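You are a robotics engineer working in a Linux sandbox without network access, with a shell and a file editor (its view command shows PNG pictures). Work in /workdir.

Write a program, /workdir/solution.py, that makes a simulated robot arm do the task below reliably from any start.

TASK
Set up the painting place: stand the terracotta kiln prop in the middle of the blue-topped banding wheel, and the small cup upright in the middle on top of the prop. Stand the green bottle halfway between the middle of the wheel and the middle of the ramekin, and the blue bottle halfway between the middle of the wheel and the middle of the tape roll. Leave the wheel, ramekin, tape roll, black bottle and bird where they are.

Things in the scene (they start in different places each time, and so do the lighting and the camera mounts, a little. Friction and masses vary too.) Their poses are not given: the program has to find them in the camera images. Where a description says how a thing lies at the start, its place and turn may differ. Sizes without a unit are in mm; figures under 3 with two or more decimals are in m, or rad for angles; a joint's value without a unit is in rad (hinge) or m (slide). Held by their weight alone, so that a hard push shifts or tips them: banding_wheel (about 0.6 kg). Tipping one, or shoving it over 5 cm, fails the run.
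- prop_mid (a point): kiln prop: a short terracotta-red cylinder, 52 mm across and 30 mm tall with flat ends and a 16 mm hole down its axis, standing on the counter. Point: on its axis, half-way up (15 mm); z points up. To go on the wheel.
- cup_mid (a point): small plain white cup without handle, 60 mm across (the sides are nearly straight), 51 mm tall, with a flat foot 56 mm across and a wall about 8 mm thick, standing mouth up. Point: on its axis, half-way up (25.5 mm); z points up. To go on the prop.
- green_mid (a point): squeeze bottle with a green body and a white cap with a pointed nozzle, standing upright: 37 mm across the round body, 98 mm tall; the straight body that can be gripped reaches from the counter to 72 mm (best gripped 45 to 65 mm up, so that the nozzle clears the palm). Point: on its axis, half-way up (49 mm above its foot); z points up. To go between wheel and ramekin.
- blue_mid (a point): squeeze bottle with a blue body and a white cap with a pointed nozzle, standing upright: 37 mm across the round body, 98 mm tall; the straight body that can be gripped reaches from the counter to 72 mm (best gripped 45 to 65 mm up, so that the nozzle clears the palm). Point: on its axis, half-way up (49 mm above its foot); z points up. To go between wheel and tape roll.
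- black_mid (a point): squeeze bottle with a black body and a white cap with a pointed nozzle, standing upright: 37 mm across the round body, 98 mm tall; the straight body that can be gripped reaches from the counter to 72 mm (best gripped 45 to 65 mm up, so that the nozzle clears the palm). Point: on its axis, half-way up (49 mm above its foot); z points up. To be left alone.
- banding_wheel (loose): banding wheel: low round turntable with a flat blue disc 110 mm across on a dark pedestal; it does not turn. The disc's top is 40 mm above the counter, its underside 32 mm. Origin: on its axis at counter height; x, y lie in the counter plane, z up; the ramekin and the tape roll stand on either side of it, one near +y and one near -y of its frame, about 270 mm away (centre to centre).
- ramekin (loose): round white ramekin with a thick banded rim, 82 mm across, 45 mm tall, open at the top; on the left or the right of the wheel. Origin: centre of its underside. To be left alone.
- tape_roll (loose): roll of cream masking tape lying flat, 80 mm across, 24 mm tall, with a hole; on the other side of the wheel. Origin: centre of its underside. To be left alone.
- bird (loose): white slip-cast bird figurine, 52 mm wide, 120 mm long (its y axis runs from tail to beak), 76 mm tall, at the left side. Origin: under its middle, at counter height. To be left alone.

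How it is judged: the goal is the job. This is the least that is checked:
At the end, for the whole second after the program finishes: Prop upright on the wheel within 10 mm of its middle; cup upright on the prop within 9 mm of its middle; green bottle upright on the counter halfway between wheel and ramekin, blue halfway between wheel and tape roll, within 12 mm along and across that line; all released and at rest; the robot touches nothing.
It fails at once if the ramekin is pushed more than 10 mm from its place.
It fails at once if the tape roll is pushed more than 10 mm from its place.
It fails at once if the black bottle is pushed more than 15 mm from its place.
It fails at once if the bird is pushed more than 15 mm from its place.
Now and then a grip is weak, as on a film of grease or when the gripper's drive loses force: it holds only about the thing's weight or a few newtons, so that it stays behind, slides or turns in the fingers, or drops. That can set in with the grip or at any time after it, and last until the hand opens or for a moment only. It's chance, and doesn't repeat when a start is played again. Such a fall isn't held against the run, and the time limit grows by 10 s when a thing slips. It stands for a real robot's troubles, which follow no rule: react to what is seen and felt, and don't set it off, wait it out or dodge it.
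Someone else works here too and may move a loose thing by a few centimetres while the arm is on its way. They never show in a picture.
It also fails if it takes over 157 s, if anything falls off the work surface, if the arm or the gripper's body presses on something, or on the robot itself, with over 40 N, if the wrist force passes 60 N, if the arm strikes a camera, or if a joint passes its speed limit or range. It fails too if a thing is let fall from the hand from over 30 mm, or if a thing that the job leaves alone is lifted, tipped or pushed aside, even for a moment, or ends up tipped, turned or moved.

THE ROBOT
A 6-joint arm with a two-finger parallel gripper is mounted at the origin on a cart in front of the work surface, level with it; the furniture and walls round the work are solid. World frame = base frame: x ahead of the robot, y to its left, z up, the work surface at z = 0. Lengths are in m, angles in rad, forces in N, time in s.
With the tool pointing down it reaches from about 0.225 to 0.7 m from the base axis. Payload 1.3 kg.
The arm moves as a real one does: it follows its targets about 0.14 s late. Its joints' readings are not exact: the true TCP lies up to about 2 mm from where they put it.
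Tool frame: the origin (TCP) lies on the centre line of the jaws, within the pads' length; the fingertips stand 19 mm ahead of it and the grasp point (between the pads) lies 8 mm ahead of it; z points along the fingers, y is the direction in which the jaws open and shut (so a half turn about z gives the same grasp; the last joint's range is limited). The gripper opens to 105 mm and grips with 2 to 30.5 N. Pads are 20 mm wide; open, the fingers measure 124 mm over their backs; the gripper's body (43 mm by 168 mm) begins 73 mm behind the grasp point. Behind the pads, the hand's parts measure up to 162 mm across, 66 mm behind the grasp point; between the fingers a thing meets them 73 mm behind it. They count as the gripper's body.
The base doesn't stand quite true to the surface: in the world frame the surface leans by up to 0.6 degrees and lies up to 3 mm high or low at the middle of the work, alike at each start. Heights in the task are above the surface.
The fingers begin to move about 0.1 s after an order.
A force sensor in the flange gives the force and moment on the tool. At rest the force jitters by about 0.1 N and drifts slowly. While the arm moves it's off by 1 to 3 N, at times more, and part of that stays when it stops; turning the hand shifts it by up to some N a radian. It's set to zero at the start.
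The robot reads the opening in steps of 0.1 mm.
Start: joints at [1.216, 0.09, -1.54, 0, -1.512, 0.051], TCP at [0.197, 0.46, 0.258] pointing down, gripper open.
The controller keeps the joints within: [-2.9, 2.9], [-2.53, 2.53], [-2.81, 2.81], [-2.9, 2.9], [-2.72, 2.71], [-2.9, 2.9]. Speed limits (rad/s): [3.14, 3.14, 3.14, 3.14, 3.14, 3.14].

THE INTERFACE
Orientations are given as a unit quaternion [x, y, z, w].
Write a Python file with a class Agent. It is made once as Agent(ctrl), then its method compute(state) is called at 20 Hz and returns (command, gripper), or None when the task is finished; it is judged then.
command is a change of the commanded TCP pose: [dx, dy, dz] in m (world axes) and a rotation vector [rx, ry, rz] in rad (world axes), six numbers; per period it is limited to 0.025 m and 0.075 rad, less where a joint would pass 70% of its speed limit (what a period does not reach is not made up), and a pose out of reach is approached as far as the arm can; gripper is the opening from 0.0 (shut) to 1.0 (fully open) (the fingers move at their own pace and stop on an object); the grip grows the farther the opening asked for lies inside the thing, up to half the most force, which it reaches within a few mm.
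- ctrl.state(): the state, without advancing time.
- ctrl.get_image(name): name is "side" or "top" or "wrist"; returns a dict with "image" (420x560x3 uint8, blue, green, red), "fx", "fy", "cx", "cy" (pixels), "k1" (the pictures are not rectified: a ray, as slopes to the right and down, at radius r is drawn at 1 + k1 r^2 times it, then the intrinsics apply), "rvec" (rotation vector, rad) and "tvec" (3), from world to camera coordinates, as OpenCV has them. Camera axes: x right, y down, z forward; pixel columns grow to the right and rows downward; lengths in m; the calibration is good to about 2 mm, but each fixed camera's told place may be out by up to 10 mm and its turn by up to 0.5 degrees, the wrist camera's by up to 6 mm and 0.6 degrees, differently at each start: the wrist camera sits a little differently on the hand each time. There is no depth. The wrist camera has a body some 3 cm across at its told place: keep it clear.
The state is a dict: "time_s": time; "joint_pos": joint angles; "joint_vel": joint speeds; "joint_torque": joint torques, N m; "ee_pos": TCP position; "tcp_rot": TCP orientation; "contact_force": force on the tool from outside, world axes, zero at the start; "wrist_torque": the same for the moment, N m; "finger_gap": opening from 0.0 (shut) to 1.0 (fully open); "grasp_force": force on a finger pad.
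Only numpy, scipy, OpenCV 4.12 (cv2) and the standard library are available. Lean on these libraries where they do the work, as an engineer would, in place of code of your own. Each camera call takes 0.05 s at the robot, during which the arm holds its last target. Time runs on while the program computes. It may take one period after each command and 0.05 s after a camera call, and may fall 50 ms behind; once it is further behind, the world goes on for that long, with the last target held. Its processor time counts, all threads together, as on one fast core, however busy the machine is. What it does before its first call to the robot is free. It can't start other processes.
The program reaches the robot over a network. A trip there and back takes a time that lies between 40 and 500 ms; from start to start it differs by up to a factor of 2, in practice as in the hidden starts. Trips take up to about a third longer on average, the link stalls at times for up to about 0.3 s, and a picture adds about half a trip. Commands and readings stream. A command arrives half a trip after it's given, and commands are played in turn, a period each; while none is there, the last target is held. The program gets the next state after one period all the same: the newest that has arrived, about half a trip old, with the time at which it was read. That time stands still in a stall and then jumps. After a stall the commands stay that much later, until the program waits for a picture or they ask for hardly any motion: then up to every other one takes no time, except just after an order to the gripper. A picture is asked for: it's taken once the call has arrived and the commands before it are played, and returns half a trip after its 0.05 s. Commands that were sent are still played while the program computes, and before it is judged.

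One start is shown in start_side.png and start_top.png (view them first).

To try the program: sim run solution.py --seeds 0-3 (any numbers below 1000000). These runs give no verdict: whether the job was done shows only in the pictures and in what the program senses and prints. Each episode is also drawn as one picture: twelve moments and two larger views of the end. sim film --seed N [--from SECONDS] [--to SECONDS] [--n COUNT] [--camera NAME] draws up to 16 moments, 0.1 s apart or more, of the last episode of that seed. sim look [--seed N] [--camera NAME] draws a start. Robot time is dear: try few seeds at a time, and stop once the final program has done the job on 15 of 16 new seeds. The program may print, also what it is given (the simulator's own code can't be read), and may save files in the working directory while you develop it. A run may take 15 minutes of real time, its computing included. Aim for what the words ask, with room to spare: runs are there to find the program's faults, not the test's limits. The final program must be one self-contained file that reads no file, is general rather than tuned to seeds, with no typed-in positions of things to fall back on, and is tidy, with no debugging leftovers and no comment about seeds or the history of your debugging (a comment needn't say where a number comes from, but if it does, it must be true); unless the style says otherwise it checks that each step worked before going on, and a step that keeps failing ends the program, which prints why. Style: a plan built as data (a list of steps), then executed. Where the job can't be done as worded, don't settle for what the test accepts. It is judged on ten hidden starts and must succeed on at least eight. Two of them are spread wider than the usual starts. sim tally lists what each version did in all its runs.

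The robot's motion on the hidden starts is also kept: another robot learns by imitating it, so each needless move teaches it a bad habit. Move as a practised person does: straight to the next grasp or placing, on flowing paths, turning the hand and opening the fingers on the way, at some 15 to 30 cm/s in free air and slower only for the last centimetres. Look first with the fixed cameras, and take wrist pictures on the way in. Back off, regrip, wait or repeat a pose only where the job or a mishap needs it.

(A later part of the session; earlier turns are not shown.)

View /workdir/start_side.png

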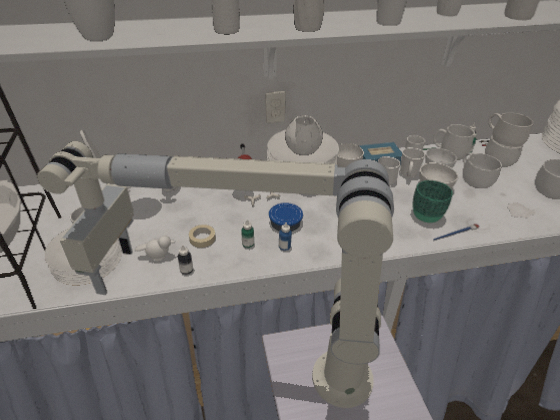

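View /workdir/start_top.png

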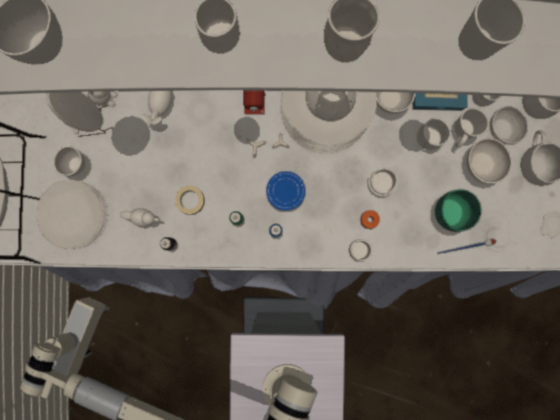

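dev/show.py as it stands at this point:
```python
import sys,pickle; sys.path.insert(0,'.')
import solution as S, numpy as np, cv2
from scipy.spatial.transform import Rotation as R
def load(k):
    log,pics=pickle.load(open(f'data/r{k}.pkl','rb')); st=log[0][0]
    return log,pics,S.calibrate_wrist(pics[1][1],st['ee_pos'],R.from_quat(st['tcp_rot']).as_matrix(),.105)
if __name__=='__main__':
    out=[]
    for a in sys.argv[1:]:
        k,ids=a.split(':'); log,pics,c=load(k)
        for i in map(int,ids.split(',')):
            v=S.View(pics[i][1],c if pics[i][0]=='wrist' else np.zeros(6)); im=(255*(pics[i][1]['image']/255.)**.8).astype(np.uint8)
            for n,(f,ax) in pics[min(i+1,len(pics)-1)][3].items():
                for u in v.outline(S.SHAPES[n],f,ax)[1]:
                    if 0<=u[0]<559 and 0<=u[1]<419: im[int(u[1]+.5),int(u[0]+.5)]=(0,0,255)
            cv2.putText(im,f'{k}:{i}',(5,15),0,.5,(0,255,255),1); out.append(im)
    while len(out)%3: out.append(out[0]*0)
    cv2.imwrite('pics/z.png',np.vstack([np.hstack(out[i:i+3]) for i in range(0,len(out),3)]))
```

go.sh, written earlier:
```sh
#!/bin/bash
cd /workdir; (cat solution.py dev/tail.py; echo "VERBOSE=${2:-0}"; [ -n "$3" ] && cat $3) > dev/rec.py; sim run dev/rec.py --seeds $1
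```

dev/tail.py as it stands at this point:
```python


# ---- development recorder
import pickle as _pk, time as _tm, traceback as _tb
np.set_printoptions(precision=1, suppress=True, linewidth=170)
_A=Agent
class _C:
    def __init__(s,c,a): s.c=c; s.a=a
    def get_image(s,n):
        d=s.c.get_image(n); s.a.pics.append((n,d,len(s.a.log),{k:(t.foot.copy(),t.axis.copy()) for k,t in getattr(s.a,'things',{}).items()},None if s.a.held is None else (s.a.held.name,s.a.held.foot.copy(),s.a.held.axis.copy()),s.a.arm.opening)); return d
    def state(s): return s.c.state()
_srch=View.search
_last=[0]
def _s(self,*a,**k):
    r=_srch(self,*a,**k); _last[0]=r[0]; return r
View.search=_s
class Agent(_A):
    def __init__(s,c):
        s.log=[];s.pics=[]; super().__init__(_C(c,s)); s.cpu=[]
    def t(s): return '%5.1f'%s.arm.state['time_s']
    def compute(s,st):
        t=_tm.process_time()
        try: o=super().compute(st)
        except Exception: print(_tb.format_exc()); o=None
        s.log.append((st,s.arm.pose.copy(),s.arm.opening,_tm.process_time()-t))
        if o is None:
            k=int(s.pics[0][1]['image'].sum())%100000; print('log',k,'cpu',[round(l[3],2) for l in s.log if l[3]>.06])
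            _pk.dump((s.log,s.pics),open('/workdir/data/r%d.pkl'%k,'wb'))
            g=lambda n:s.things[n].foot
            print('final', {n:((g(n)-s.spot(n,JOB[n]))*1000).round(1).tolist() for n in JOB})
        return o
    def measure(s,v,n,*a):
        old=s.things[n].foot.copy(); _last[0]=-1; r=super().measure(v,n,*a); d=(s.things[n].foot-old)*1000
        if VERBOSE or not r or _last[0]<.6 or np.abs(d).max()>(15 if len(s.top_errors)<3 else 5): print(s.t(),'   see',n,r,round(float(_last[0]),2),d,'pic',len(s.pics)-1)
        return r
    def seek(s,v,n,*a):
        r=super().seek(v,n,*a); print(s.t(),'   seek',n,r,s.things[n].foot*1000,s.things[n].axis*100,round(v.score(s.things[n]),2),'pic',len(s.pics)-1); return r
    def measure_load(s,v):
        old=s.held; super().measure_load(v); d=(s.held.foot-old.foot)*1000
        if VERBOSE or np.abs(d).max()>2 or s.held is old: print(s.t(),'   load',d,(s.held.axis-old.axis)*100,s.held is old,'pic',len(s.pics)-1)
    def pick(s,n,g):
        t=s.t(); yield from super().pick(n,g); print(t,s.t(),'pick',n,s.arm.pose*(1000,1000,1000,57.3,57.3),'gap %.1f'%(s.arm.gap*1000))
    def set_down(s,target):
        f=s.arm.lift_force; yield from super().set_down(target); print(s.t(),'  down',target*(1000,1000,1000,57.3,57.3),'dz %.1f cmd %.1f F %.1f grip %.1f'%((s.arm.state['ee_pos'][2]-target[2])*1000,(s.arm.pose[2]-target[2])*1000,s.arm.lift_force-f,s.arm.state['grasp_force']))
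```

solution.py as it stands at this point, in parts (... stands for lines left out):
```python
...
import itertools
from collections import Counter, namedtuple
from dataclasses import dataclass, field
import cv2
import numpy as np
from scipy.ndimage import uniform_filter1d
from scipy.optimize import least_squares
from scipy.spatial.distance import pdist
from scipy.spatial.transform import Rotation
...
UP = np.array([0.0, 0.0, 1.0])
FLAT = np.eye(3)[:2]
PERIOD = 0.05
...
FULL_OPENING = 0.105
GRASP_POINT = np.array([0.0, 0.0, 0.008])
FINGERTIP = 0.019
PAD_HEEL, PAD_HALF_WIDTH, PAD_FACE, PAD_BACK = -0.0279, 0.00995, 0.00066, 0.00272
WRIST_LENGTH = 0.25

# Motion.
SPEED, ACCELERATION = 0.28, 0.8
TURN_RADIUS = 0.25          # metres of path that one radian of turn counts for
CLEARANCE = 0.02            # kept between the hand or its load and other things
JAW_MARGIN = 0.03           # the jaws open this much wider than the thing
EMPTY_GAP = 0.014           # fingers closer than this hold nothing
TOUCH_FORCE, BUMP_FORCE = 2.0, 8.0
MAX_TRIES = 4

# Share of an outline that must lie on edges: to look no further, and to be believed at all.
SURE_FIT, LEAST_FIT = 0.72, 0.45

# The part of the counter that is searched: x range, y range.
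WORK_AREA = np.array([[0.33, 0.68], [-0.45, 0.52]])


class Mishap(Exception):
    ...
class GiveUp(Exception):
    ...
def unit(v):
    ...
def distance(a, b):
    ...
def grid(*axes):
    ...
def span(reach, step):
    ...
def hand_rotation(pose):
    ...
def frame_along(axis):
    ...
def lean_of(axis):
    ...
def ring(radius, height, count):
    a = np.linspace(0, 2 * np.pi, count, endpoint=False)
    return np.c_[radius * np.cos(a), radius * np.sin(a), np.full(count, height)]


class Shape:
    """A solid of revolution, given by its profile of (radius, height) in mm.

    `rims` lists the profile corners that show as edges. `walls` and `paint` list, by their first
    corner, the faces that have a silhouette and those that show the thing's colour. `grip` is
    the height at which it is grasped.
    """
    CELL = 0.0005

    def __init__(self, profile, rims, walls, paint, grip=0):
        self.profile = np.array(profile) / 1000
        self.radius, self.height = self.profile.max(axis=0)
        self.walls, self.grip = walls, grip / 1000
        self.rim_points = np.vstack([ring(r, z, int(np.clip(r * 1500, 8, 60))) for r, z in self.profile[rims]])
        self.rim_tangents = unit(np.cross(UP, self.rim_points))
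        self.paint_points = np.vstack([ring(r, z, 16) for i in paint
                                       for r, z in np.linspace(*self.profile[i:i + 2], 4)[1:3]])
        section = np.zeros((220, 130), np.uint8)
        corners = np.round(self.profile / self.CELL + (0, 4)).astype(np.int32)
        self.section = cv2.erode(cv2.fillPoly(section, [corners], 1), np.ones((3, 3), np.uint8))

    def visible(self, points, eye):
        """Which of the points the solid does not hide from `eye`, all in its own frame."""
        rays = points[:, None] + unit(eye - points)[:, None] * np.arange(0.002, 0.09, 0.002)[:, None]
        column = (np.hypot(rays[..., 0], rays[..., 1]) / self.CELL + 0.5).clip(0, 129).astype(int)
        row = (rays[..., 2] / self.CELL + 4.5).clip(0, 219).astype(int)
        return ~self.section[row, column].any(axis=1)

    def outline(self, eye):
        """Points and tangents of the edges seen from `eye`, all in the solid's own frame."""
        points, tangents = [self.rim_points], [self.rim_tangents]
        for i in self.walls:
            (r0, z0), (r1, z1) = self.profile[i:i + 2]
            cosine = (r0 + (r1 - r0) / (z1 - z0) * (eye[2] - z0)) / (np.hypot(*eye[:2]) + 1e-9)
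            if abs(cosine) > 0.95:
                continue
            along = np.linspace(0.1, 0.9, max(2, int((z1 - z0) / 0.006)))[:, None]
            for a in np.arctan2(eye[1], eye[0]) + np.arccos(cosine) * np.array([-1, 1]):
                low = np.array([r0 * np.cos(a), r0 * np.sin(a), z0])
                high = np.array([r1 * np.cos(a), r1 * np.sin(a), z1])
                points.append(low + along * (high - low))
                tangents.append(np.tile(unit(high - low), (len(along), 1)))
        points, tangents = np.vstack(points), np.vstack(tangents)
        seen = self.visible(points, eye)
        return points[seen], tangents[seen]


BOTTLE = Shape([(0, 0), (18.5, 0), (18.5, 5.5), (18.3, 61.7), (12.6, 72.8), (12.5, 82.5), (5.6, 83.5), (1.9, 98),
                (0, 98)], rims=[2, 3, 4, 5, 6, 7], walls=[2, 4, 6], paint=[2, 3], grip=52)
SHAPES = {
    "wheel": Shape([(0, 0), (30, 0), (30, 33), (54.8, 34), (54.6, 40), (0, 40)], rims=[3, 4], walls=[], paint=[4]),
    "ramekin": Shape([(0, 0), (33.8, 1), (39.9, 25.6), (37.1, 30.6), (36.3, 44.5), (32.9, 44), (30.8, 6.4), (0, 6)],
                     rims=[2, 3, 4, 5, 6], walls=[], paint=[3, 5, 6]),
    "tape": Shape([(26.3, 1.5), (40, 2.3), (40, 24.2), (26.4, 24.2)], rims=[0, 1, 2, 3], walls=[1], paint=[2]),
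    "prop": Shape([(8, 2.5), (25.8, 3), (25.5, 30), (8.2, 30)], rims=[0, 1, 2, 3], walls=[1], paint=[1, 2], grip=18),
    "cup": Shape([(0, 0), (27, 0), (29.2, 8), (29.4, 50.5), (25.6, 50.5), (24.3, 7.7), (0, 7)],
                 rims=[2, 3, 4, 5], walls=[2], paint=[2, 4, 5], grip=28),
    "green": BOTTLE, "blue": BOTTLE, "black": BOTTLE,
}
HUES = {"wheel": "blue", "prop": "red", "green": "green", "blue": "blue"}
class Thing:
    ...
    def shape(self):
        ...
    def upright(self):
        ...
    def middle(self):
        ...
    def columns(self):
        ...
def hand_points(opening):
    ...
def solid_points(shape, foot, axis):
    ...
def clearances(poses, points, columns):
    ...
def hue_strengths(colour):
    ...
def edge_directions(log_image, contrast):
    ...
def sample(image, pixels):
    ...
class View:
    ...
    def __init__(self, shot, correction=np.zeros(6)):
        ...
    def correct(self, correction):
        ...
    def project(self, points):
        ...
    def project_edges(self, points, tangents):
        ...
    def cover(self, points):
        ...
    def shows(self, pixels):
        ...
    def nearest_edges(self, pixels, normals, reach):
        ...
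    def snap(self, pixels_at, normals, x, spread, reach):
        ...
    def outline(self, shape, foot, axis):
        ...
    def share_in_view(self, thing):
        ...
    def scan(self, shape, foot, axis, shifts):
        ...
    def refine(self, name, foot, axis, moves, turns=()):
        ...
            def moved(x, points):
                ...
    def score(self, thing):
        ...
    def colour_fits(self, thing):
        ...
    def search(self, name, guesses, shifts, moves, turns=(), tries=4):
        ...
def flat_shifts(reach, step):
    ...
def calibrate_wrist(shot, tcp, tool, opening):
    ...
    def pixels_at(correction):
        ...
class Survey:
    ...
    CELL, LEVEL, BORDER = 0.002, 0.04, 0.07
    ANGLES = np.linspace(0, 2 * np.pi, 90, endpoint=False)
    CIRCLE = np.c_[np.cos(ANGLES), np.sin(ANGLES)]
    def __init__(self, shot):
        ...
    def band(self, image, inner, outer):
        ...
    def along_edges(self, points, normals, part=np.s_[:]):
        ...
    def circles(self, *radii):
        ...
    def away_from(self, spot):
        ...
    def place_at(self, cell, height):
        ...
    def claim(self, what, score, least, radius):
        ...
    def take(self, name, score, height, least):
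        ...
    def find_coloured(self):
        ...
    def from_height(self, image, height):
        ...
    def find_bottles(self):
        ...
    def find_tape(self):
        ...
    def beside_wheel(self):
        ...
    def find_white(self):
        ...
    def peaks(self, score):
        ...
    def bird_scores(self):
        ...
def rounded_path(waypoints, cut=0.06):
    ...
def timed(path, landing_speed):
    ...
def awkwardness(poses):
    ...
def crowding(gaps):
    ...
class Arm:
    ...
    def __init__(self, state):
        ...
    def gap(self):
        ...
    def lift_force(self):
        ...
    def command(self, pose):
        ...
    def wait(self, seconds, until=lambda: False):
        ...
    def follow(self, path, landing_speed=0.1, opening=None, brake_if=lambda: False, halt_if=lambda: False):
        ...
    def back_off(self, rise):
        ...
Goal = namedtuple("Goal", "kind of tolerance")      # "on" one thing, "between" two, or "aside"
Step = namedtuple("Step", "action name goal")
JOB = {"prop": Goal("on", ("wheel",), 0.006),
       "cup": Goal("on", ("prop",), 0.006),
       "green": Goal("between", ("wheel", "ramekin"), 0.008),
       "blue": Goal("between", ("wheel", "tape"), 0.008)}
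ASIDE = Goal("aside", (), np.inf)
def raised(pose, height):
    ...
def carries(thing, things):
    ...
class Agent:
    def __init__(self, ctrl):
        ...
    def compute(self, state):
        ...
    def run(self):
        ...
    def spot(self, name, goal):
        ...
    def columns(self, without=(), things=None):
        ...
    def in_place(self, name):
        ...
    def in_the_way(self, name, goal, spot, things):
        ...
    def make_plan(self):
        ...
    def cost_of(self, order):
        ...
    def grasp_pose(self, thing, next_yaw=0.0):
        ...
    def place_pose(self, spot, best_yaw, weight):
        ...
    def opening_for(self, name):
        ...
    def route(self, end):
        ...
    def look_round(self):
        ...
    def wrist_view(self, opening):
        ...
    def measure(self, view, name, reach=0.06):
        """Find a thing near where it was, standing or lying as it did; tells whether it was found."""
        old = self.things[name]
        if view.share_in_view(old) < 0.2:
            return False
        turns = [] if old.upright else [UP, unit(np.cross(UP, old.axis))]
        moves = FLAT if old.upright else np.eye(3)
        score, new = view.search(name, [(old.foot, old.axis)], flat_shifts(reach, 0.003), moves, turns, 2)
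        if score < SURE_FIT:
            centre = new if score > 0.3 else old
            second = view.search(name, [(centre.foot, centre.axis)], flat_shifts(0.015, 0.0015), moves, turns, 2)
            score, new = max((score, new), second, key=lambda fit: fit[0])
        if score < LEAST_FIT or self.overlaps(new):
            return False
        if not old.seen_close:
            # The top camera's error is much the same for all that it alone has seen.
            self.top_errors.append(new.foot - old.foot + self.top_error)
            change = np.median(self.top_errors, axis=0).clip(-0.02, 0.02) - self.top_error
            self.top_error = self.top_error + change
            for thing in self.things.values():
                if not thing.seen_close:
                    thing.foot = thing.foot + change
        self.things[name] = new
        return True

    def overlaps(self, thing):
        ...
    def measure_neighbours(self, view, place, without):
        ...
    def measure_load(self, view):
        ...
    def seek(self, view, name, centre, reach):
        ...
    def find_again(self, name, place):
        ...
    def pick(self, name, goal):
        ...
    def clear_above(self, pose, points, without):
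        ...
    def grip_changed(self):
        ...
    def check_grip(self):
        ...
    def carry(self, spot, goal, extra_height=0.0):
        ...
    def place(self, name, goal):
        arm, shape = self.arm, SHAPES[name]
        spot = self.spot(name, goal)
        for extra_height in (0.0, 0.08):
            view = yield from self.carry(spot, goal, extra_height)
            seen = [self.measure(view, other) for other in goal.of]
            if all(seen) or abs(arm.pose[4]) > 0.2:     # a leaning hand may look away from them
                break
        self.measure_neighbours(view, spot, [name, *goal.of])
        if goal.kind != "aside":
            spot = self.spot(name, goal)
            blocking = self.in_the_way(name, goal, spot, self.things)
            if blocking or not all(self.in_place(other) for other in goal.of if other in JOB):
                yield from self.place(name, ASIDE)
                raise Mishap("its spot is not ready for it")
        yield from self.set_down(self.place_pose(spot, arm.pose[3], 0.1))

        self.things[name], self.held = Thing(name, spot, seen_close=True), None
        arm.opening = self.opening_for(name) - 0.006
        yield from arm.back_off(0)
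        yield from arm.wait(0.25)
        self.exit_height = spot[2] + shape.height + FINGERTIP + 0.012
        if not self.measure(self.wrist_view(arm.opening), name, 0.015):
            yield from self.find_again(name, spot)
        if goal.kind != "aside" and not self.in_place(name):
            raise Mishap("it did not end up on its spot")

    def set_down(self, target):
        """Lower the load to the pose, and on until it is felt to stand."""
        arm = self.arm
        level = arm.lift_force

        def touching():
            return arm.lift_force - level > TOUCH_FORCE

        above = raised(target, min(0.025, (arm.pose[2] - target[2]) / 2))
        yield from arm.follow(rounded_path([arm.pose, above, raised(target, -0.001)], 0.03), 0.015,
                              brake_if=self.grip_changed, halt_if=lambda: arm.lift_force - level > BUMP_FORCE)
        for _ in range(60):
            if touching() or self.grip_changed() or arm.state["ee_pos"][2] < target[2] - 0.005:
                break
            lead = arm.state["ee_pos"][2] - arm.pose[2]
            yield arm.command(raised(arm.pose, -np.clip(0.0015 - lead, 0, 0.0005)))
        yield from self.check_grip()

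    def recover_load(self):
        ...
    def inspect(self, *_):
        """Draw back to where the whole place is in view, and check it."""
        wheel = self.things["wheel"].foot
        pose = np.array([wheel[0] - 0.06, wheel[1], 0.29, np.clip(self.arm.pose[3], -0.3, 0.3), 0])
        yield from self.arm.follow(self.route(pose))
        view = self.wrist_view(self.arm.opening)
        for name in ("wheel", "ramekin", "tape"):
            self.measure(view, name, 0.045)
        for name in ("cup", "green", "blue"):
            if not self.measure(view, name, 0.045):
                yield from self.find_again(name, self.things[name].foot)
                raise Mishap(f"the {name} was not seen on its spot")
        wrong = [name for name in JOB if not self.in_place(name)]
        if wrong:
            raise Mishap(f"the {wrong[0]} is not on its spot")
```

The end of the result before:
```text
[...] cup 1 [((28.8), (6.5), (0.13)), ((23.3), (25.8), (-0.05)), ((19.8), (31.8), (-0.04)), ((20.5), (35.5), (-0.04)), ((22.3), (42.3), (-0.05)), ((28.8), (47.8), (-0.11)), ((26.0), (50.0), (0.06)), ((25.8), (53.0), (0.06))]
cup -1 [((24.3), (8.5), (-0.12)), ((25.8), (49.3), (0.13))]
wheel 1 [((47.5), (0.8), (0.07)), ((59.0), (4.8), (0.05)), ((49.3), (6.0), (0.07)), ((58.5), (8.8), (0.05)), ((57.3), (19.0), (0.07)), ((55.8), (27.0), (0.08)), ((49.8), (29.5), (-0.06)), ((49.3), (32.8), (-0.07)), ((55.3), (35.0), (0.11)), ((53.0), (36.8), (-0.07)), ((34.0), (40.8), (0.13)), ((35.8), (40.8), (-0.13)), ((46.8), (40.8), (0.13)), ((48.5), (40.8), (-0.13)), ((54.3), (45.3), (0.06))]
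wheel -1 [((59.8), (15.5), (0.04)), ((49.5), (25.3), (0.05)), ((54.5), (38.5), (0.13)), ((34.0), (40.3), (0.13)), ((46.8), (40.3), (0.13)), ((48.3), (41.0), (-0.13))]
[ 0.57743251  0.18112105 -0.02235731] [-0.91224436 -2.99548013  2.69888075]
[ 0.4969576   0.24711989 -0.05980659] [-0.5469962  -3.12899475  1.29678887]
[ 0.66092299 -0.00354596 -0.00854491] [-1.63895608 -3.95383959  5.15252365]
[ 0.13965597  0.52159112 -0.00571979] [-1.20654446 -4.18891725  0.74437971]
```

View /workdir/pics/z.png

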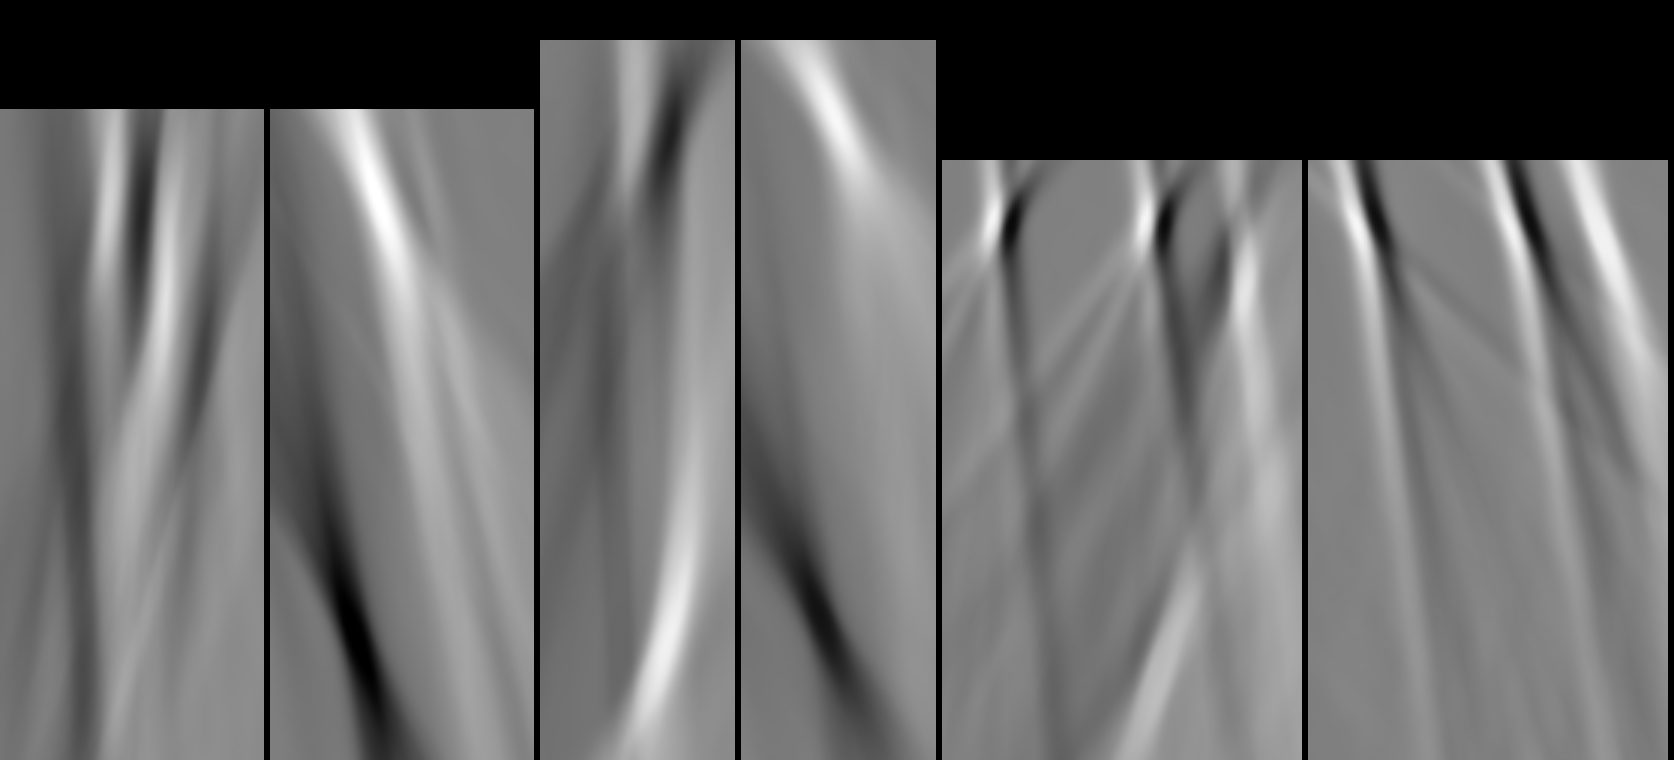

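```bash
cd /workdir; cat > dev/opt.py <<'E'
import sys,pickle,glob; sys.path.insert(0,'.'); sys.path.insert(0,'dev')
import solution as S, numpy as np, cv2
from show import load
from scipy.spatial.transform import Rotation as R
name=sys.argv[1]; views=[]
for f in glob.glob('data/r*.pkl'):
    log,pics,c=load(f[6:-4]); st=log[0][0]; tool=R.from_quat(st['tcp_rot']).as_matrix()
    class C:
        def get_image(s,n): return s.shot
    a=S.Agent(C()); a.correction=c; v=S.View(pics[1][1],c); a.mount=v.rotation@tool,(v.eye-st['ee_pos'])@tool
    for i in range(2,14):
        if pics[i][4] and pics[i][4][0]==name: continue
        a.ctrl.shot=pics[i][1]; v=a.wrist_view(2*S.SHAPES[pics[i][4][0]].radius if pics[i][4] else pics[i][5]); ft=pics[i+1][3][name][0]
        if v.share_in_view(S.Thing(name,ft))>.5 and not np.allclose(ft,pics[i][3][name][0]) and v.refine(name,ft,S.UP,S.FLAT)[0]>.4: views.append((v,ft))
print(len(views))
def ev(p,kw):
    S.SHAPES[name]=S.Shape(p,**kw); r=[v.refine(name,f,S.UP,S.FLAT)[0] for v,f in views]; return np.mean(r),np.sort(r)[:4].round(2)
if name=='ramekin':
    kw=dict(rims=[2,3,4,5,6],walls=[],paint=[3,5,6]); print(ev(S.SHAPES[name].profile*1000,kw))
    p=np.array([(0,0),(34,1.3),(40.8,30),(37.6,33.5),(35.9,42.5),(32.9,43),(31,6.3),(0,6)])
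else:
    kw=dict(rims=[2,3,4,5],walls=[2],paint=[2,4,5]); print(ev(S.SHAPES[name].profile*1000,kw))
    p=np.array([(0,0),(27,0),(28.8,6.5),(28.9,49),(25.8,49.5),(24.3,8.5),(0,8)])
best=ev(p,kw); print(best)
for step in (1,1,.5):
    for i in kw['rims']:
        for d in ((.5,0),(-.5,0),(.4,1.5),(-.4,1.5),(.4,-1.5),(-.4,-1.5)):
            q=p.copy(); q[i]+=np.array(d)*step; e=ev(q,kw)
            if e[0]>best[0]+.001: best,p=e,q
    print(best,p.round(1).tolist())
E
export OMP_NUM_THREADS=1; python3 dev/opt.py ramekin > /tmp/a & python3 dev/opt.py cup; wait; cat /tmp/a
```

```text
28
(np.float64(0.6402792418931215), array([0.45, 0.51, 0.53, 0.53]))
(np.float64(0.6149496690964964), array([0.4 , 0.44, 0.49, 0.54]))
(np.float64(0.6520745654789674), array([0.45, 0.53, 0.54, 0.56])) [[0.0, 0.0], [27.0, 0.0], [28.7, 8.0], [29.8, 50.5], [25.8, 49.5], [24.3, 8.5], [0.0, 8.0]]
(np.float64(0.6573515177898758), array([0.48, 0.5 , 0.55, 0.58])) [[0.0, 0.0], [27.0, 0.0], [28.8, 6.5], [29.3, 50.5], [25.8, 49.5], [24.3, 8.5], [0.0, 8.0]]
(np.float64(0.6637732712656633), array([0.55, 0.56, 0.57, 0.57])) [[0.0, 0.0], [27.0, 0.0], [28.8, 6.5], [29.5, 49.8], [25.8, 49.5], [24.0, 8.5], [0.0, 8.0]]
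20
(np.float64(0.6288324158773546), array([0.49, 0.52, 0.54, 0.57]))
(np.float64(0.613916786410641), array([0.51, 0.53, 0.54, 0.54]))
(np.float64(0.6576096384019104), array([0.56, 0.59, 0.61, 0.61])) [[0.0, 0.0], [34.0, 1.3], [40.4, 28.5], [37.6, 30.5], [35.9, 42.5], [32.9, 43.0], [30.5, 6.3], [0.0, 6.0]]
(np.float64(0.6717643318791281), array([0.54, 0.62, 0.63, 0.64])) [[0.0, 0.0], [34.0, 1.3], [40.9, 28.5], [37.2, 29.0], [35.9, 42.5], [32.9, 43.0], [30.5, 6.3], [0.0, 6.0]]
(np.float64(0.6806410005021147), array([0.56, 0.62, 0.62, 0.64])) [[0.0, 0.0], [34.0, 1.3], [40.8, 29.2], [37.2, 29.0], [35.9, 42.5], [32.9, 43.0], [30.5, 6.3], [0.0, 6.0]]
```

```bash
cd /workdir; python3 - <<'E'
s=open('solution.py').read()
def rep(a,b):
    global s
    assert s.count(a)==1,a
    s=s.replace(a,b)
rep("[(0, 0), (33.8, 1), (39.9, 25.6), (37.1, 30.6), (36.3, 44.5), (32.9, 44), (30.8, 6.4), (0, 6)]","[(0, 0), (34, 1.3), (40.8, 29), (37.2, 29.2), (35.9, 42.5), (32.9, 43), (30.5, 6.3), (0, 6)]")
rep("[(0, 0), (27, 0), (29.2, 8), (29.4, 50.5), (25.6, 50.5), (24.3, 7.7), (0, 7)]","[(0, 0), (27, 0), (28.8, 6.5), (29.5, 50), (25.8, 49.7), (24, 8.5), (0, 8)]")
rep("(54.6, 40), (0, 40)], rims=[3, 4], walls=[], paint=[4]),","(54.6, 40), (40, 40), (0, 40)],\n                   rims=[3, 4], walls=[], paint=[4]),")
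rep("0.72, 0.45","0.7, 0.42")
rep('''        if view.share_in_view(old) < 0.2:
''','''        if view.share_in_view(old) < 0.35:
''')
rep('''        if not old.seen_close:
''','''        error = new.foot - old.foot + self.top_error
        if not old.seen_close and np.linalg.norm(error) < TOP_CAMERA_ERROR:
''')
rep('''            self.top_errors.append(new.foot - old.foot + self.top_error)
            change = np.median(self.top_errors, axis=0).clip(-0.02, 0.02) - self.top_error
''','''            self.top_errors.append(error)
            change = np.median(self.top_errors, axis=0) - self.top_error
''')
rep("\n# Share of an outline","TOP_CAMERA_ERROR = 0.02     # a thing found farther than this from where it was surveyed has been moved\n\n# Share of an outline")
rep("raised(target, -0.001)], 0.03), 0.015,","raised(target, -0.0018)], 0.03), 0.02,")
rep("TOUCH_FORCE, BUMP_FORCE = 2.0, 8.0","TOUCH_FORCE, BUMP_FORCE = 1.5, 8.0")
rep("np.clip(0.0015 - lead","np.clip(0.002 - lead")
rep("arm.wait(0.25)","arm.wait(0.2)")
rep("wheel[0] - 0.06, wheel[1], 0.29,","wheel[0] - 0.05, wheel[1], 0.25,")
open('solution.py','w').write(s)
s=open('dev/tail.py').read()
s=s.replace("_last[0]<.6 or","_last[0]<.55 or").replace("if VERBOSE or not r or","if (_last[0]>=0 or r) and (VERBOSE or not r or").replace("else 5): print","else 5)): print")
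s=s.replace("t=s.t(); yield from super().pick(n,g); print(","t=s.t(); yield from super().pick(n,g); (VERBOSE or s.arm.pose[4]) and print(").replace("super().set_down(target); print(","super().set_down(target); (VERBOSE or abs(target[4])>.01 or abs(s.arm.state['ee_pos'][2]-target[2])>.002) and print(")
s=s.replace("'cpu',[round(l[3],2) for l in s.log if l[3]>.06]","'cpu',[round(l[3],2) for l in s.log if l[3]>.2]")
open('dev/tail.py','w').write(s)
E
dev/go.sh 14-25 | grep -v drawn | sed 's/(forces smoothed.*limit)//'
```

```text
seed 14: ran (36.93 s, 0.57 s of it while the program computed)
  peaks : {'wrist_N': 4.45, 'joint_speed': 0.29}
  printed:
      2.5    see cup True 0.63 [-5.6 -4.8  0. ] pic 2
      8.6    see blue True 0.53 [-0.8  0.7  0. ] pic 4
      8.6  12.0 pick prop [482.6 -93.9  26.    1.    0. ] gap 50.9
     14.9  18.6 pick green [ 433.6 -211.8   60.    -9.     0. ] gap 36.3
     22.6  26.2 pick cup [439.3 134.3  36.   41.    0. ] gap 59.9
    place cup: it slipped from the fingers
     27.4  30.3 pick cup [437.  133.2  36.   41.   -0. ] gap 59.4
    The painting place is set up.
    log 38482 cpu [0.74, 0.29, 0.27]
    final {'prop': [1.2, 0.2, 0.0], 'cup': [2.0, -0.7, 0.0], 'green': [2.3, -1.0, 0.0], 'blue': [-1.3, 0.1, 0.0]}
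seed 15: ran (31.04 s, 0.42 s of it while the program computed)
  peaks : {'wrist_N': 4.79, 'joint_speed': 0.32}
  printed:
      7.9  11.4 pick prop [436.5  56.6  26.    1.   -0. ] gap 50.5
     16.3    see black False 0.0 [0. 0. 0.] pic 8
     14.4  18.2 pick blue [ 455.5 -214.1   60.   -14.     0. ] gap 36.0
     21.3  24.7 pick cup [ 426.2 -127.3   36.    -9.     0. ] gap 58.4
     26.1    see blue True 0.49 [-2.1  1.2  0. ] pic 12
    The painting place is set up.
    log 78364 cpu [0.71]
    final {'prop': [3.1, 0.6, 0.0], 'cup': [0.5, -0.3, 0.0], 'green': [-0.1, -0.3, 0.0], 'blue': [1.2, 0.5, 0.0]}
seed 16: ran (34.08 s, 0.3 s of it while the program computed)
  peaks : {'wrist_N': 5.25, 'joint_speed': 0.25}; upsets: ['kiln_prop was moved 20 mm at 2.2 s']
  printed:
      2.9    see prop True 0.9 [26.1  2.7  0. ] pic 2
      2.9    see black False 0.0 [0. 0. 0.] pic 2
      7.8  12.0 pick green [ 388.5 -218.3   60.    -9.    -0. ] gap 36.3
     17.3    see cup True 0.69 [ 6.3 -4.3  0. ] pic 8
     15.7  19.1 pick cup [453.  -54.9  36.   11.    0. ] gap 59.0
     22.3  26.1 pick blue [ 397.7 -136.6   60.     1.    -0. ] gap 36.3
    The painting place is set up.
    log 64794 cpu [0.71]
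    final {'prop': [1.7, 0.4, 0.0], 'cup': [0.3, -1.5, 0.0], 'green': [-1.2, 0.5, 0.0], 'blue': [0.2, -1.5, 0.0]}
seed 17: ran (32.6 s, 0.47 s of it while the program computed)
  peaks : {'wrist_N': 3.56, 'joint_speed': 0.24}
  printed:
      8.8    see cup True 0.71 [ 5.4 -2.7  0. ] pic 5
      7.4  10.5 pick cup [512.3 -31.3  36.   11.    0. ] gap 58.9
     13.3  17.8 pick blue [ 473.5 -330.9   60.   -44.     0. ] gap 36.2
     21.6    see blue True 0.53 [1.5 0.5 0. ] pic 10
     21.6  25.1 pick green [ 433.3 -204.3   60.    -9.     0. ] gap 36.2
     27.5    see ramekin True 0.72 [12.   9.2  0. ] pic 12
    The painting place is set up.
    log 62595 cpu [0.6]
    final {'prop': [1.2, 0.7, 0.0], 'cup': [2.3, -1.0, 0.0], 'green': [2.1, -0.4, 0.0], 'blue': [-0.0, -0.2, 0.0]}
seed 18: ran (35.04 s, 0.46 s of it while the program computed)
  peaks : {'wrist_N': 6.57, 'joint_speed': 0.36}; upsets: ['kiln_prop was moved 35 mm at 2.2 s']
  printed:
      2.7    see prop True 0.9 [28.6  9.   0. ] pic 2
     10.6    see cup True 0.63 [-2.8 -5.4  0. ] pic 5
      8.4  12.4 pick green [ 415.6 -290.9   60.     1.     0. ] gap 36.2
     14.9    see ramekin True 0.6 [ 6.7 11.4  0. ] pic 6
     17.1  20.8 pick blue [534.9 112.8  60.   56.    0. ] gap 36.2
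     25.0    see blue True 0.43 [1.1 0.4 0. ] pic 10
     25.0  28.4 pick cup [ 394.2 -191.5   36.    -9.     0. ] gap 59.6
    The painting place is set up.
    log 44604 cpu [0.77, 0.22]
    final {'prop': [1.2, 0.6, 0.0], 'cup': [1.2, -1.0, 0.0], 'green': [1.7, -1.0, 0.0], 'blue': [1.0, 0.3, 0.0]}
seed 19: ran (36.77 s, 0.65 s of it while the program computed)
  peaks : {'wrist_N': 6.16, 'joint_speed': 0.24}
  printed:
      6.5    see ramekin True 0.67 [8.  1.7 0. ] pic 3
     10.6    see tape True 0.85 [-5.1 -1.4  0. ] pic 5
      8.3  12.2 pick prop [ 505.  -203.3   26.   -29.     0. ] gap 51.4
     15.1  18.8 pick blue [532.8 198.2  60.    1.    0. ] gap 36.3
    place blue: it slipped from the fingers
     19.9  22.4 pick blue [531.2 198.1  60.    1.    0. ] gap 36.3
     24.7    load [-2.5  0.   0. ] [0. 0. 0.] False pic 11
     28.4    see cup True 0.75 [-5.1 -5.3  0. ] pic 13
     26.5  30.0 pick cup [ 392.8 -342.1   36.   -14.     0. ] gap 59.0
    The painting place is set up.
    log 47023 cpu [0.78, 0.32, 0.21, 0.21, 0.21, 0.2]
    final {'prop': [0.8, 1.5, 0.0], 'cup': [1.8, -1.3, 0.0], 'green': [2.5, -0.8, 0.0], 'blue': [2.2, -0.8, 0.0]}
seed 20: ran (34.66 s, 0.62 s of it while the program computed)
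  peaks : {'wrist_N': 3.06, 'joint_speed': 0.27}; upsets: ['kiln_prop was moved 26 mm at 1.4 s']
  printed:
      2.3    see prop True 0.9 [-16.4  24.1   0. ] pic 2
      7.6  10.7 pick blue [419.6  -9.7  60.    6.    0. ] gap 36.0
     13.9  17.5 pick cup [ 361.2 -322.8   36.    -9.     0. ] gap 59.5
    place cup: it slipped from the fingers
     18.6  21.1 pick cup [ 357.3 -319.5   36.   -14.    -0. ] gap 59.9
     25.0  28.3 pick green [420.7 131.3  60.    1.   -0. ] gap 36.2
     29.6    see ramekin True 0.52 [ -8.6 -32.9   0. ] pic 14
    The painting place is set up.
    log 5990 cpu [0.76, 0.2, 0.22, 0.29]
    final {'prop': [1.5, 0.2, 0.0], 'cup': [-0.0, -1.4, 0.0], 'green': [1.1, -1.4, 0.0], 'blue': [-0.6, -0.8, 0.0]}
seed 21: ran (34.54 s, 0.47 s of it while the program computed)
  peaks : {'wrist_N': 4.06, 'joint_speed': 0.27}
  printed:
     11.4    see blue True 0.8 [-0.9  5.1  0. ] pic 5
      8.5  13.4 pick blue [ 367.6 -285.3   60.    -9.    -0. ] gap 35.9
     16.6   down [ 554.2 -127.1   60.    -6.7   -0. ] dz 2.0 cmd -1.8 F 1.6 grip 15.3
     16.9  20.3 pick prop [ 432.8 -144.3   26.    -4.    -0. ] gap 51.3
     23.5  27.8 pick cup [378.  313.8  36.    6.    0. ] gap 59.0
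     31.1   down [579.1   5.4 106.    2.1  -0. ] dz 7.1 cmd -1.8 F 1.9 grip 15.3
    The painting place is set up.
    log 87751 cpu [0.81, 0.23]
    final {'prop': [0.8, 0.6, 0.0], 'cup': [1.6, -2.2, 0.0], 'green': [0.7, -1.1, 0.0], 'blue': [0.7, -0.8, 0.0]}
seed 22: ran (32.62 s, 0.39 s of it while the program computed)
  peaks : {'wrist_N': 5.16, 'joint_speed': 0.33}
  printed:
      9.7    see cup True 0.72 [0.5 6.5 0. ] pic 5
      8.0  11.3 pick cup [535.8 164.1  36.   41.    0. ] gap 57.9
     14.6  17.9 pick blue [472.9  99.9  60.   -4.   -0. ] gap 36.0
     21.5  25.0 pick green [ 378.3 -210.4   60.    26.     0. ] gap 36.2
    The painting place is set up.
    log 5956 cpu [0.76, 0.22]
    final {'prop': [1.0, 0.6, 0.0], 'cup': [2.3, -1.4, 0.0], 'green': [1.4, -0.8, 0.0], 'blue': [1.1, -2.0, 0.0]}
seed 23: ran (31.13 s, 0.76 s of it while the program computed)
  peaks : {'wrist_N': 6.54, 'joint_speed': 0.34}; upsets: ['kiln_prop was moved 27 mm at 5.3 s']
  printed:
      8.2  11.2 pick green [543.5 139.9  60.  -14.    0. ] gap 36.2
     16.7    see prop True 0.91 [22.3 16.1  0. ] pic 8
     15.0  18.4 pick prop [467.7 -26.   26.   -4.   -0. ] gap 51.9
     21.0  24.7 pick cup [ 424.3 -208.4   36.    31.    -0. ] gap 58.4
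    The painting place is set up.
    log 28614 cpu [0.74, 0.3, 0.31, 0.29, 0.33]
    final {'prop': [1.4, 0.0, 0.0], 'cup': [0.9, -1.3, 0.0], 'green': [0.7, 0.3, 0.0], 'blue': [1.0, -1.9, 0.0]}
seed 24: ran (32.61 s, 0.46 s of it while the program computed)
  peaks : {'wrist_N': 7.03, 'joint_speed': 0.34}; upsets: ['kiln_prop was moved 35 mm at 3.3 s']
  printed:
      4.0    see prop True 0.91 [-25.9 -28.9   0. ] pic 2
      4.0    see ramekin True 0.58 [  8.4 -22.3   0. ] pic 2
     24.1    see cup True 0.76 [-3.1 -5.7  0. ] pic 11
    The painting place is set up.
    log 13983 cpu [0.71]
    final {'prop': [0.5, 0.6, 0.0], 'cup': [2.4, -0.9, 0.0], 'green': [-1.4, -1.9, 0.0], 'blue': [1.6, 0.3, 0.0]}
seed 25: ran (31.1 s, 0.39 s of it while the program computed)
  peaks : {'wrist_N': 3.69, 'joint_speed': 0.25}
  printed:
      9.9    see ramekin True 0.53 [-0.9 -5.2  0. ] pic 5
      9.9    see cup True 0.63 [-5.4 -3.8  0. ] pic 5
      7.7  11.7 pick prop [ 518.2 -211.    26.    -9.    -0. ] gap 52.0
     14.6  17.7 pick green [470.5 -69.7  60.   -4.    0. ] gap 36.0
     20.7  24.3 pick cup [ 468.9 -335.2   36.   -34.    -0. ] gap 59.6
    The painting place is set up.
    log 44979 cpu [0.77, 0.21, 0.25]
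    final {'prop': [0.9, 0.6, 0.0], 'cup': [2.9, -1.1, 0.0], 'green': [-0.4, -0.2, 0.0], 'blue': [1.8, -0.3, 0.0]}
12 run
```

```bash
cd /workdir; python3 dev/show.py 5990:14,17 62595:12 44604:6,10 13983:2 64794:2 78364:8,12; cat > dev/tr.py <<'E'
import sys,pickle,numpy as np
np.set_printoptions(precision=1,suppress=True,linewidth=150)
log,pics=pickle.load(open(f'data/r{sys.argv[1]}.pkl','rb'))
for st,p,o,c in log:
    if float(sys.argv[2])<=st['time_s']<=float(sys.argv[3]): print('%.2f'%st['time_s'],st['ee_pos']*1000,'cmdz %.1f gap %.1f open %.0f gf %.1f'%(p[2]*1000,st['finger_gap']*105,o*1000,st['grasp_force']),st['contact_force'])
E
python3 dev/tr.py 38482 26.0 27.4;python3 dev/tr.py 47023 18.6 19.9; python3 dev/tr.py 5990 17.3 18.3
```

View /workdir/pics/z.png

```text
26.03 [439.4 134.6  36.8] cmdz 36.0 gap 81.3 open 0 gf 0.0 [-0.4  0.4  0.3]
26.08 [439.4 134.6  36.8] cmdz 36.0 gap 71.5 open 0 gf 0.0 [-0.3  0.3  0.2]
26.13 [439.5 134.7  36.7] cmdz 36.0 gap 60.6 open 0 gf 0.0 [0.1 0.4 0.2]
26.18 [439.5 134.7  36.7] cmdz 36.5 gap 59.9 open 0 gf 15.3 [0.2 0.2 0.4]
26.23 [439.5 134.7  36.7] cmdz 37.8 gap 59.9 open 0 gf 15.2 [-0.2  0.1  0.5]
26.27 [439.5 134.6  36.7] cmdz 40.8 gap 59.9 open 0 gf 15.3 [-0.2  0.1  0.8]
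26.33 [439.5 134.6  36.7] cmdz 45.7 gap 59.9 open 0 gf 15.3 [ 0.1 -0.1  0.6]
26.38 [439.5 134.7  36.7] cmdz 52.7 gap 60.0 open 0 gf 9.8 [0.1 0.2 0.7]
26.43 [439.5 134.7  36.7] cmdz 61.7 gap 60.0 open 0 gf 9.3 [-0.1  0.3  0.8]
26.48 [439.5 134.6  36.7] cmdz 72.1 gap 60.0 open 0 gf 9.3 [-0.1  0.2  0.9]
26.52 [439.5 134.6  36.7] cmdz 82.7 gap 60.0 open 0 gf 9.3 [0.4 0.5 0.7]
26.58 [438.5 134.3  36.7] cmdz 92.0 gap 60.0 open 0 gf 9.3 [1.2 0.7 0.3]
26.63 [436.8 133.8  37.7] cmdz 99.3 gap 60.0 open 0 gf 9.3 [ 0.3  0.8 -1.2]
26.68 [435.3 133.1  40.9] cmdz 104.9 gap 60.0 open 0 gf 9.3 [ 0.   0.5 -2.4]
26.73 [434.7 132.8  47. ] cmdz 109.5 gap 60.1 open 0 gf 9.3 [-1.5 -0.1 -2.2]
26.77 [435.2 132.6  54. ] cmdz 113.7 gap 60.1 open 0 gf 9.3 [-0.7  0.2 -0.6]
26.82 [436.6 131.8  63.7] cmdz 117.9 gap 59.1 open 0 gf 9.2 [-1.9  0.8 -0.8]
26.88 [440.2 129.1  75.9] cmdz 121.3 gap 37.0 open 0 gf 0.0 [-1.2  0.1 -0.2]
26.93 [444.5 124.8  85.3] cmdz 123.8 gap 15.4 open 0 gf 0.0 [-1.3  0.3  0.3]
26.98 [449.  119.8  92. ] cmdz 125.5 gap 6.4 open 0 gf 0.0 [-1.4  0.7 -0. ]
27.03 [456.6 111.1 101. ] cmdz 126.4 gap 1.8 open 0 gf 0.0 [-0.4  0.6 -0.3]
27.08 [463.9 102.7 107.7] cmdz 126.4 gap 0.6 open 89 gf 0.0 [0.1 0.6 0.6]
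27.13 [471.2  93.8 113. ] cmdz 126.4 gap 0.5 open 89 gf 0.0 [-0.4  0.8  0.1]
27.18 [478.1  85.2 117.2] cmdz 126.4 gap 0.5 open 89 gf 0.0 [ 0.2 -0.   0.1]
27.23 [483.1  78.9 120.2] cmdz 126.4 gap 0.5 open 89 gf 0.0 [-0.4  0.2 -0.3]
27.27 [488.   72.6 123. ] cmdz 126.4 gap 0.5 open 89 gf 0.0 [ 0.2 -0.6  0.2]
27.33 [492.1  67.5 125.2] cmdz 126.4 gap 0.5 open 89 gf 0.0 [0.8 0.3 0.4]
27.38 [494.  65. 126.] cmdz 126.4 gap 1.3 open 89 gf 0.0 [ 0.2  0.3 -0.2]
18.61 [533.  198.3  60.8] cmdz 60.0 gap 60.7 open 0 gf 0.0 [ 1.  -1.4 -0.2]
18.66 [533.1 198.3  60.7] cmdz 60.0 gap 51.2 open 0 gf 0.0 [ 0.9 -1.3 -0.2]
18.71 [533.1 198.3  60.7] cmdz 60.0 gap 40.5 open 0 gf 0.0 [ 1.1 -1.3 -0.4]
18.76 [533.1 198.3  60.8] cmdz 60.5 gap 36.3 open 0 gf 15.2 [ 0.6 -0.9 -0.1]
18.80 [533.1 198.3  60.7] cmdz 61.8 gap 36.3 open 0 gf 15.2 [ 1. -1.  0.]
18.86 [533.1 198.3  60.7] cmdz 64.8 gap 36.3 open 0 gf 15.2 [ 0.9 -1.1 -0.2]
18.90 [533.1 198.3  60.8] cmdz 69.7 gap 36.3 open 0 gf 15.2 [ 1.  -1.1  0.2]
18.96 [533.1 198.3  60.7] cmdz 76.7 gap 36.5 open 0 gf 5.3 [ 0.8 -1.2  0.4]
19.01 [533.1 198.3  60.7] cmdz 85.7 gap 36.5 open 0 gf 4.6 [ 0.7 -1.2 -0. ]
19.06 [533.1 198.3  60.7] cmdz 96.7 gap 36.5 open 0 gf 4.6 [ 0.8 -1.5  0.1]
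19.10 [532.6 198.1  60.7] cmdz 109.3 gap 36.5 open 0 gf 4.6 [ 1.7 -0.9 -0.2]
19.16 [530.9 197.4  60.9] cmdz 123.0 gap 36.5 open 0 gf 4.5 [ 0.7 -1.4 -1.7]
19.21 [529.4 196.7  63.1] cmdz 136.9 gap 36.4 open 0 gf 4.5 [ 1.5 -1.4 -2.1]
19.26 [528.8 196.5  68.7] cmdz 150.0 gap 36.3 open 0 gf 4.5 [ 1.9 -0.8 -2. ]
19.31 [529.3 196.7  77.6] cmdz 161.5 gap 35.3 open 0 gf 4.0 [ 1.1 -0.2 -1.5]
19.35 [530.5 197.2  87.3] cmdz 168.8 gap 24.7 open 0 gf 4.1 [ 1.9 -0.5 -0.3]
19.41 [530.8 197.4 101.2] cmdz 173.1 gap 18.1 open 0 gf 0.0 [ 1.5 -1.   0.1]
19.45 [530.8 197.4 111.8] cmdz 175.6 gap 7.6 open 0 gf 0.0 [ 0.4 -0.8 -0. ]
19.51 [530.4 197.1 127.2] cmdz 176.8 gap 2.2 open 0 gf 0.0 [ 1.2 -0.6 -1. ]
19.56 [529.5 195.3 140.2] cmdz 176.8 gap 0.7 open 67 gf 0.0 [ 2.8  0.2 -0.7]
19.61 [528.2 191.7 151.7] cmdz 176.8 gap 0.5 open 67 gf 0.0 [ 1.4 -0.1  1.3]
19.66 [526.9 187.1 161.2] cmdz 176.8 gap 0.5 open 67 gf 0.0 [ 0.8 -1.  -0.9]
19.70 [526.2 183.3 167.8] cmdz 176.8 gap 0.5 open 67 gf 0.0 [ 1.9 -0.9 -0.5]
19.76 [524.7 178.3 173.5] cmdz 176.8 gap 0.5 open 67 gf 0.0 [ 0.9 -1.3  0.5]
19.80 [523.7 175.7 175.5] cmdz 176.8 gap 0.5 open 67 gf 0.0 [ 0.7 -2.3 -0.3]
19.86 [522.7 173.5 176.5] cmdz 176.5 gap 6.8 open 67 gf 0.0 [ 1.3 -1.5  0.2]
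17.32 [ 361.  -323.2   37.1] cmdz 36.0 gap 87.3 open 0 gf 0.0 [ 8.3 -4.1  0.3]
17.38 [ 361.1 -323.2   36.9] cmdz 36.0 gap 79.8 open 0 gf 0.0 [ 8.3 -4.4  0.6]
17.43 [ 361.1 -323.2   36.8] cmdz 36.0 gap 69.7 open 0 gf 0.0 [ 8.4 -4.2  0.3]
17.48 [ 361.2 -323.2   36.7] cmdz 36.5 gap 59.5 open 0 gf 16.6 [ 7.6 -6.8  0.1]
17.52 [ 361.2 -323.2   36.7] cmdz 37.8 gap 59.5 open 0 gf 15.3 [ 7.9 -4.1  0.1]
17.57 [ 361.2 -323.2   36.7] cmdz 40.8 gap 59.5 open 0 gf 15.3 [ 8.1 -3.6  0.3]
17.62 [ 361.2 -323.2   36.7] cmdz 45.7 gap 59.5 open 0 gf 15.3 [ 7.9 -3.5  0.4]
17.68 [ 361.2 -323.2   36.7] cmdz 52.7 gap 59.5 open 0 gf 10.8 [ 8.4 -3.7  0.2]
17.73 [ 361.2 -323.2   36.7] cmdz 61.7 gap 59.6 open 0 gf 8.1 [ 7.8 -3.8  0.2]
17.77 [ 361.1 -323.1   36.7] cmdz 72.7 gap 59.6 open 0 gf 7.9 [ 8.5 -4.   0.2]
17.82 [ 360.1 -322.3   36.7] cmdz 85.3 gap 59.6 open 0 gf 7.8 [ 8.3 -4.4 -0.9]
17.88 [ 358.8 -321.2   37.9] cmdz 99.0 gap 59.6 open 0 gf 7.8 [ 9.  -3.8 -1.9]
17.93 [ 357.6 -320.3   41.5] cmdz 112.9 gap 59.6 open 0 gf 7.8 [ 8.5 -3.5 -2. ]
17.98 [ 357.3 -320.    48.2] cmdz 126.4 gap 59.7 open 0 gf 7.8 [ 8.4 -3.4 -0.9]
18.02 [ 357.6 -320.3   57.4] cmdz 138.8 gap 59.6 open 0 gf 7.8 [ 8.  -4.5 -1. ]
18.07 [ 358.  -320.7   68.4] cmdz 149.0 gap 56.7 open 0 gf 1.2 [ 8.1 -4.7 -0.3]
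18.12 [ 358.6 -320.9   80.9] cmdz 155.0 gap 33.9 open 0 gf 0.0 [ 7.4 -4.4 -0.1]
18.18 [ 359.2 -320.7   94.2] cmdz 158.4 gap 13.3 open 0 gf 0.0 [ 7.2 -4.5 -0.1]
18.23 [ 360.3 -319.7  107.7] cmdz 160.2 gap 4.6 open 0 gf 0.0 [ 8.4 -4.1  0.6]
18.27 [ 362.1 -317.3  120.8] cmdz 161.1 gap 1.6 open 0 gf 0.0 [ 8.5 -5.   0.3]
Traceback (most recent call last):
  File "/workdir/dev/show.py", line 12, in <module>
    v=S.View(pics[i][1],c if pics[i][0]=='wrist' else np.zeros(6)); im=(255*(pics[i][1]['image']/255.)**.8).astype(np.uint8)
             ~~~~^^^
IndexError: list index out of range
```

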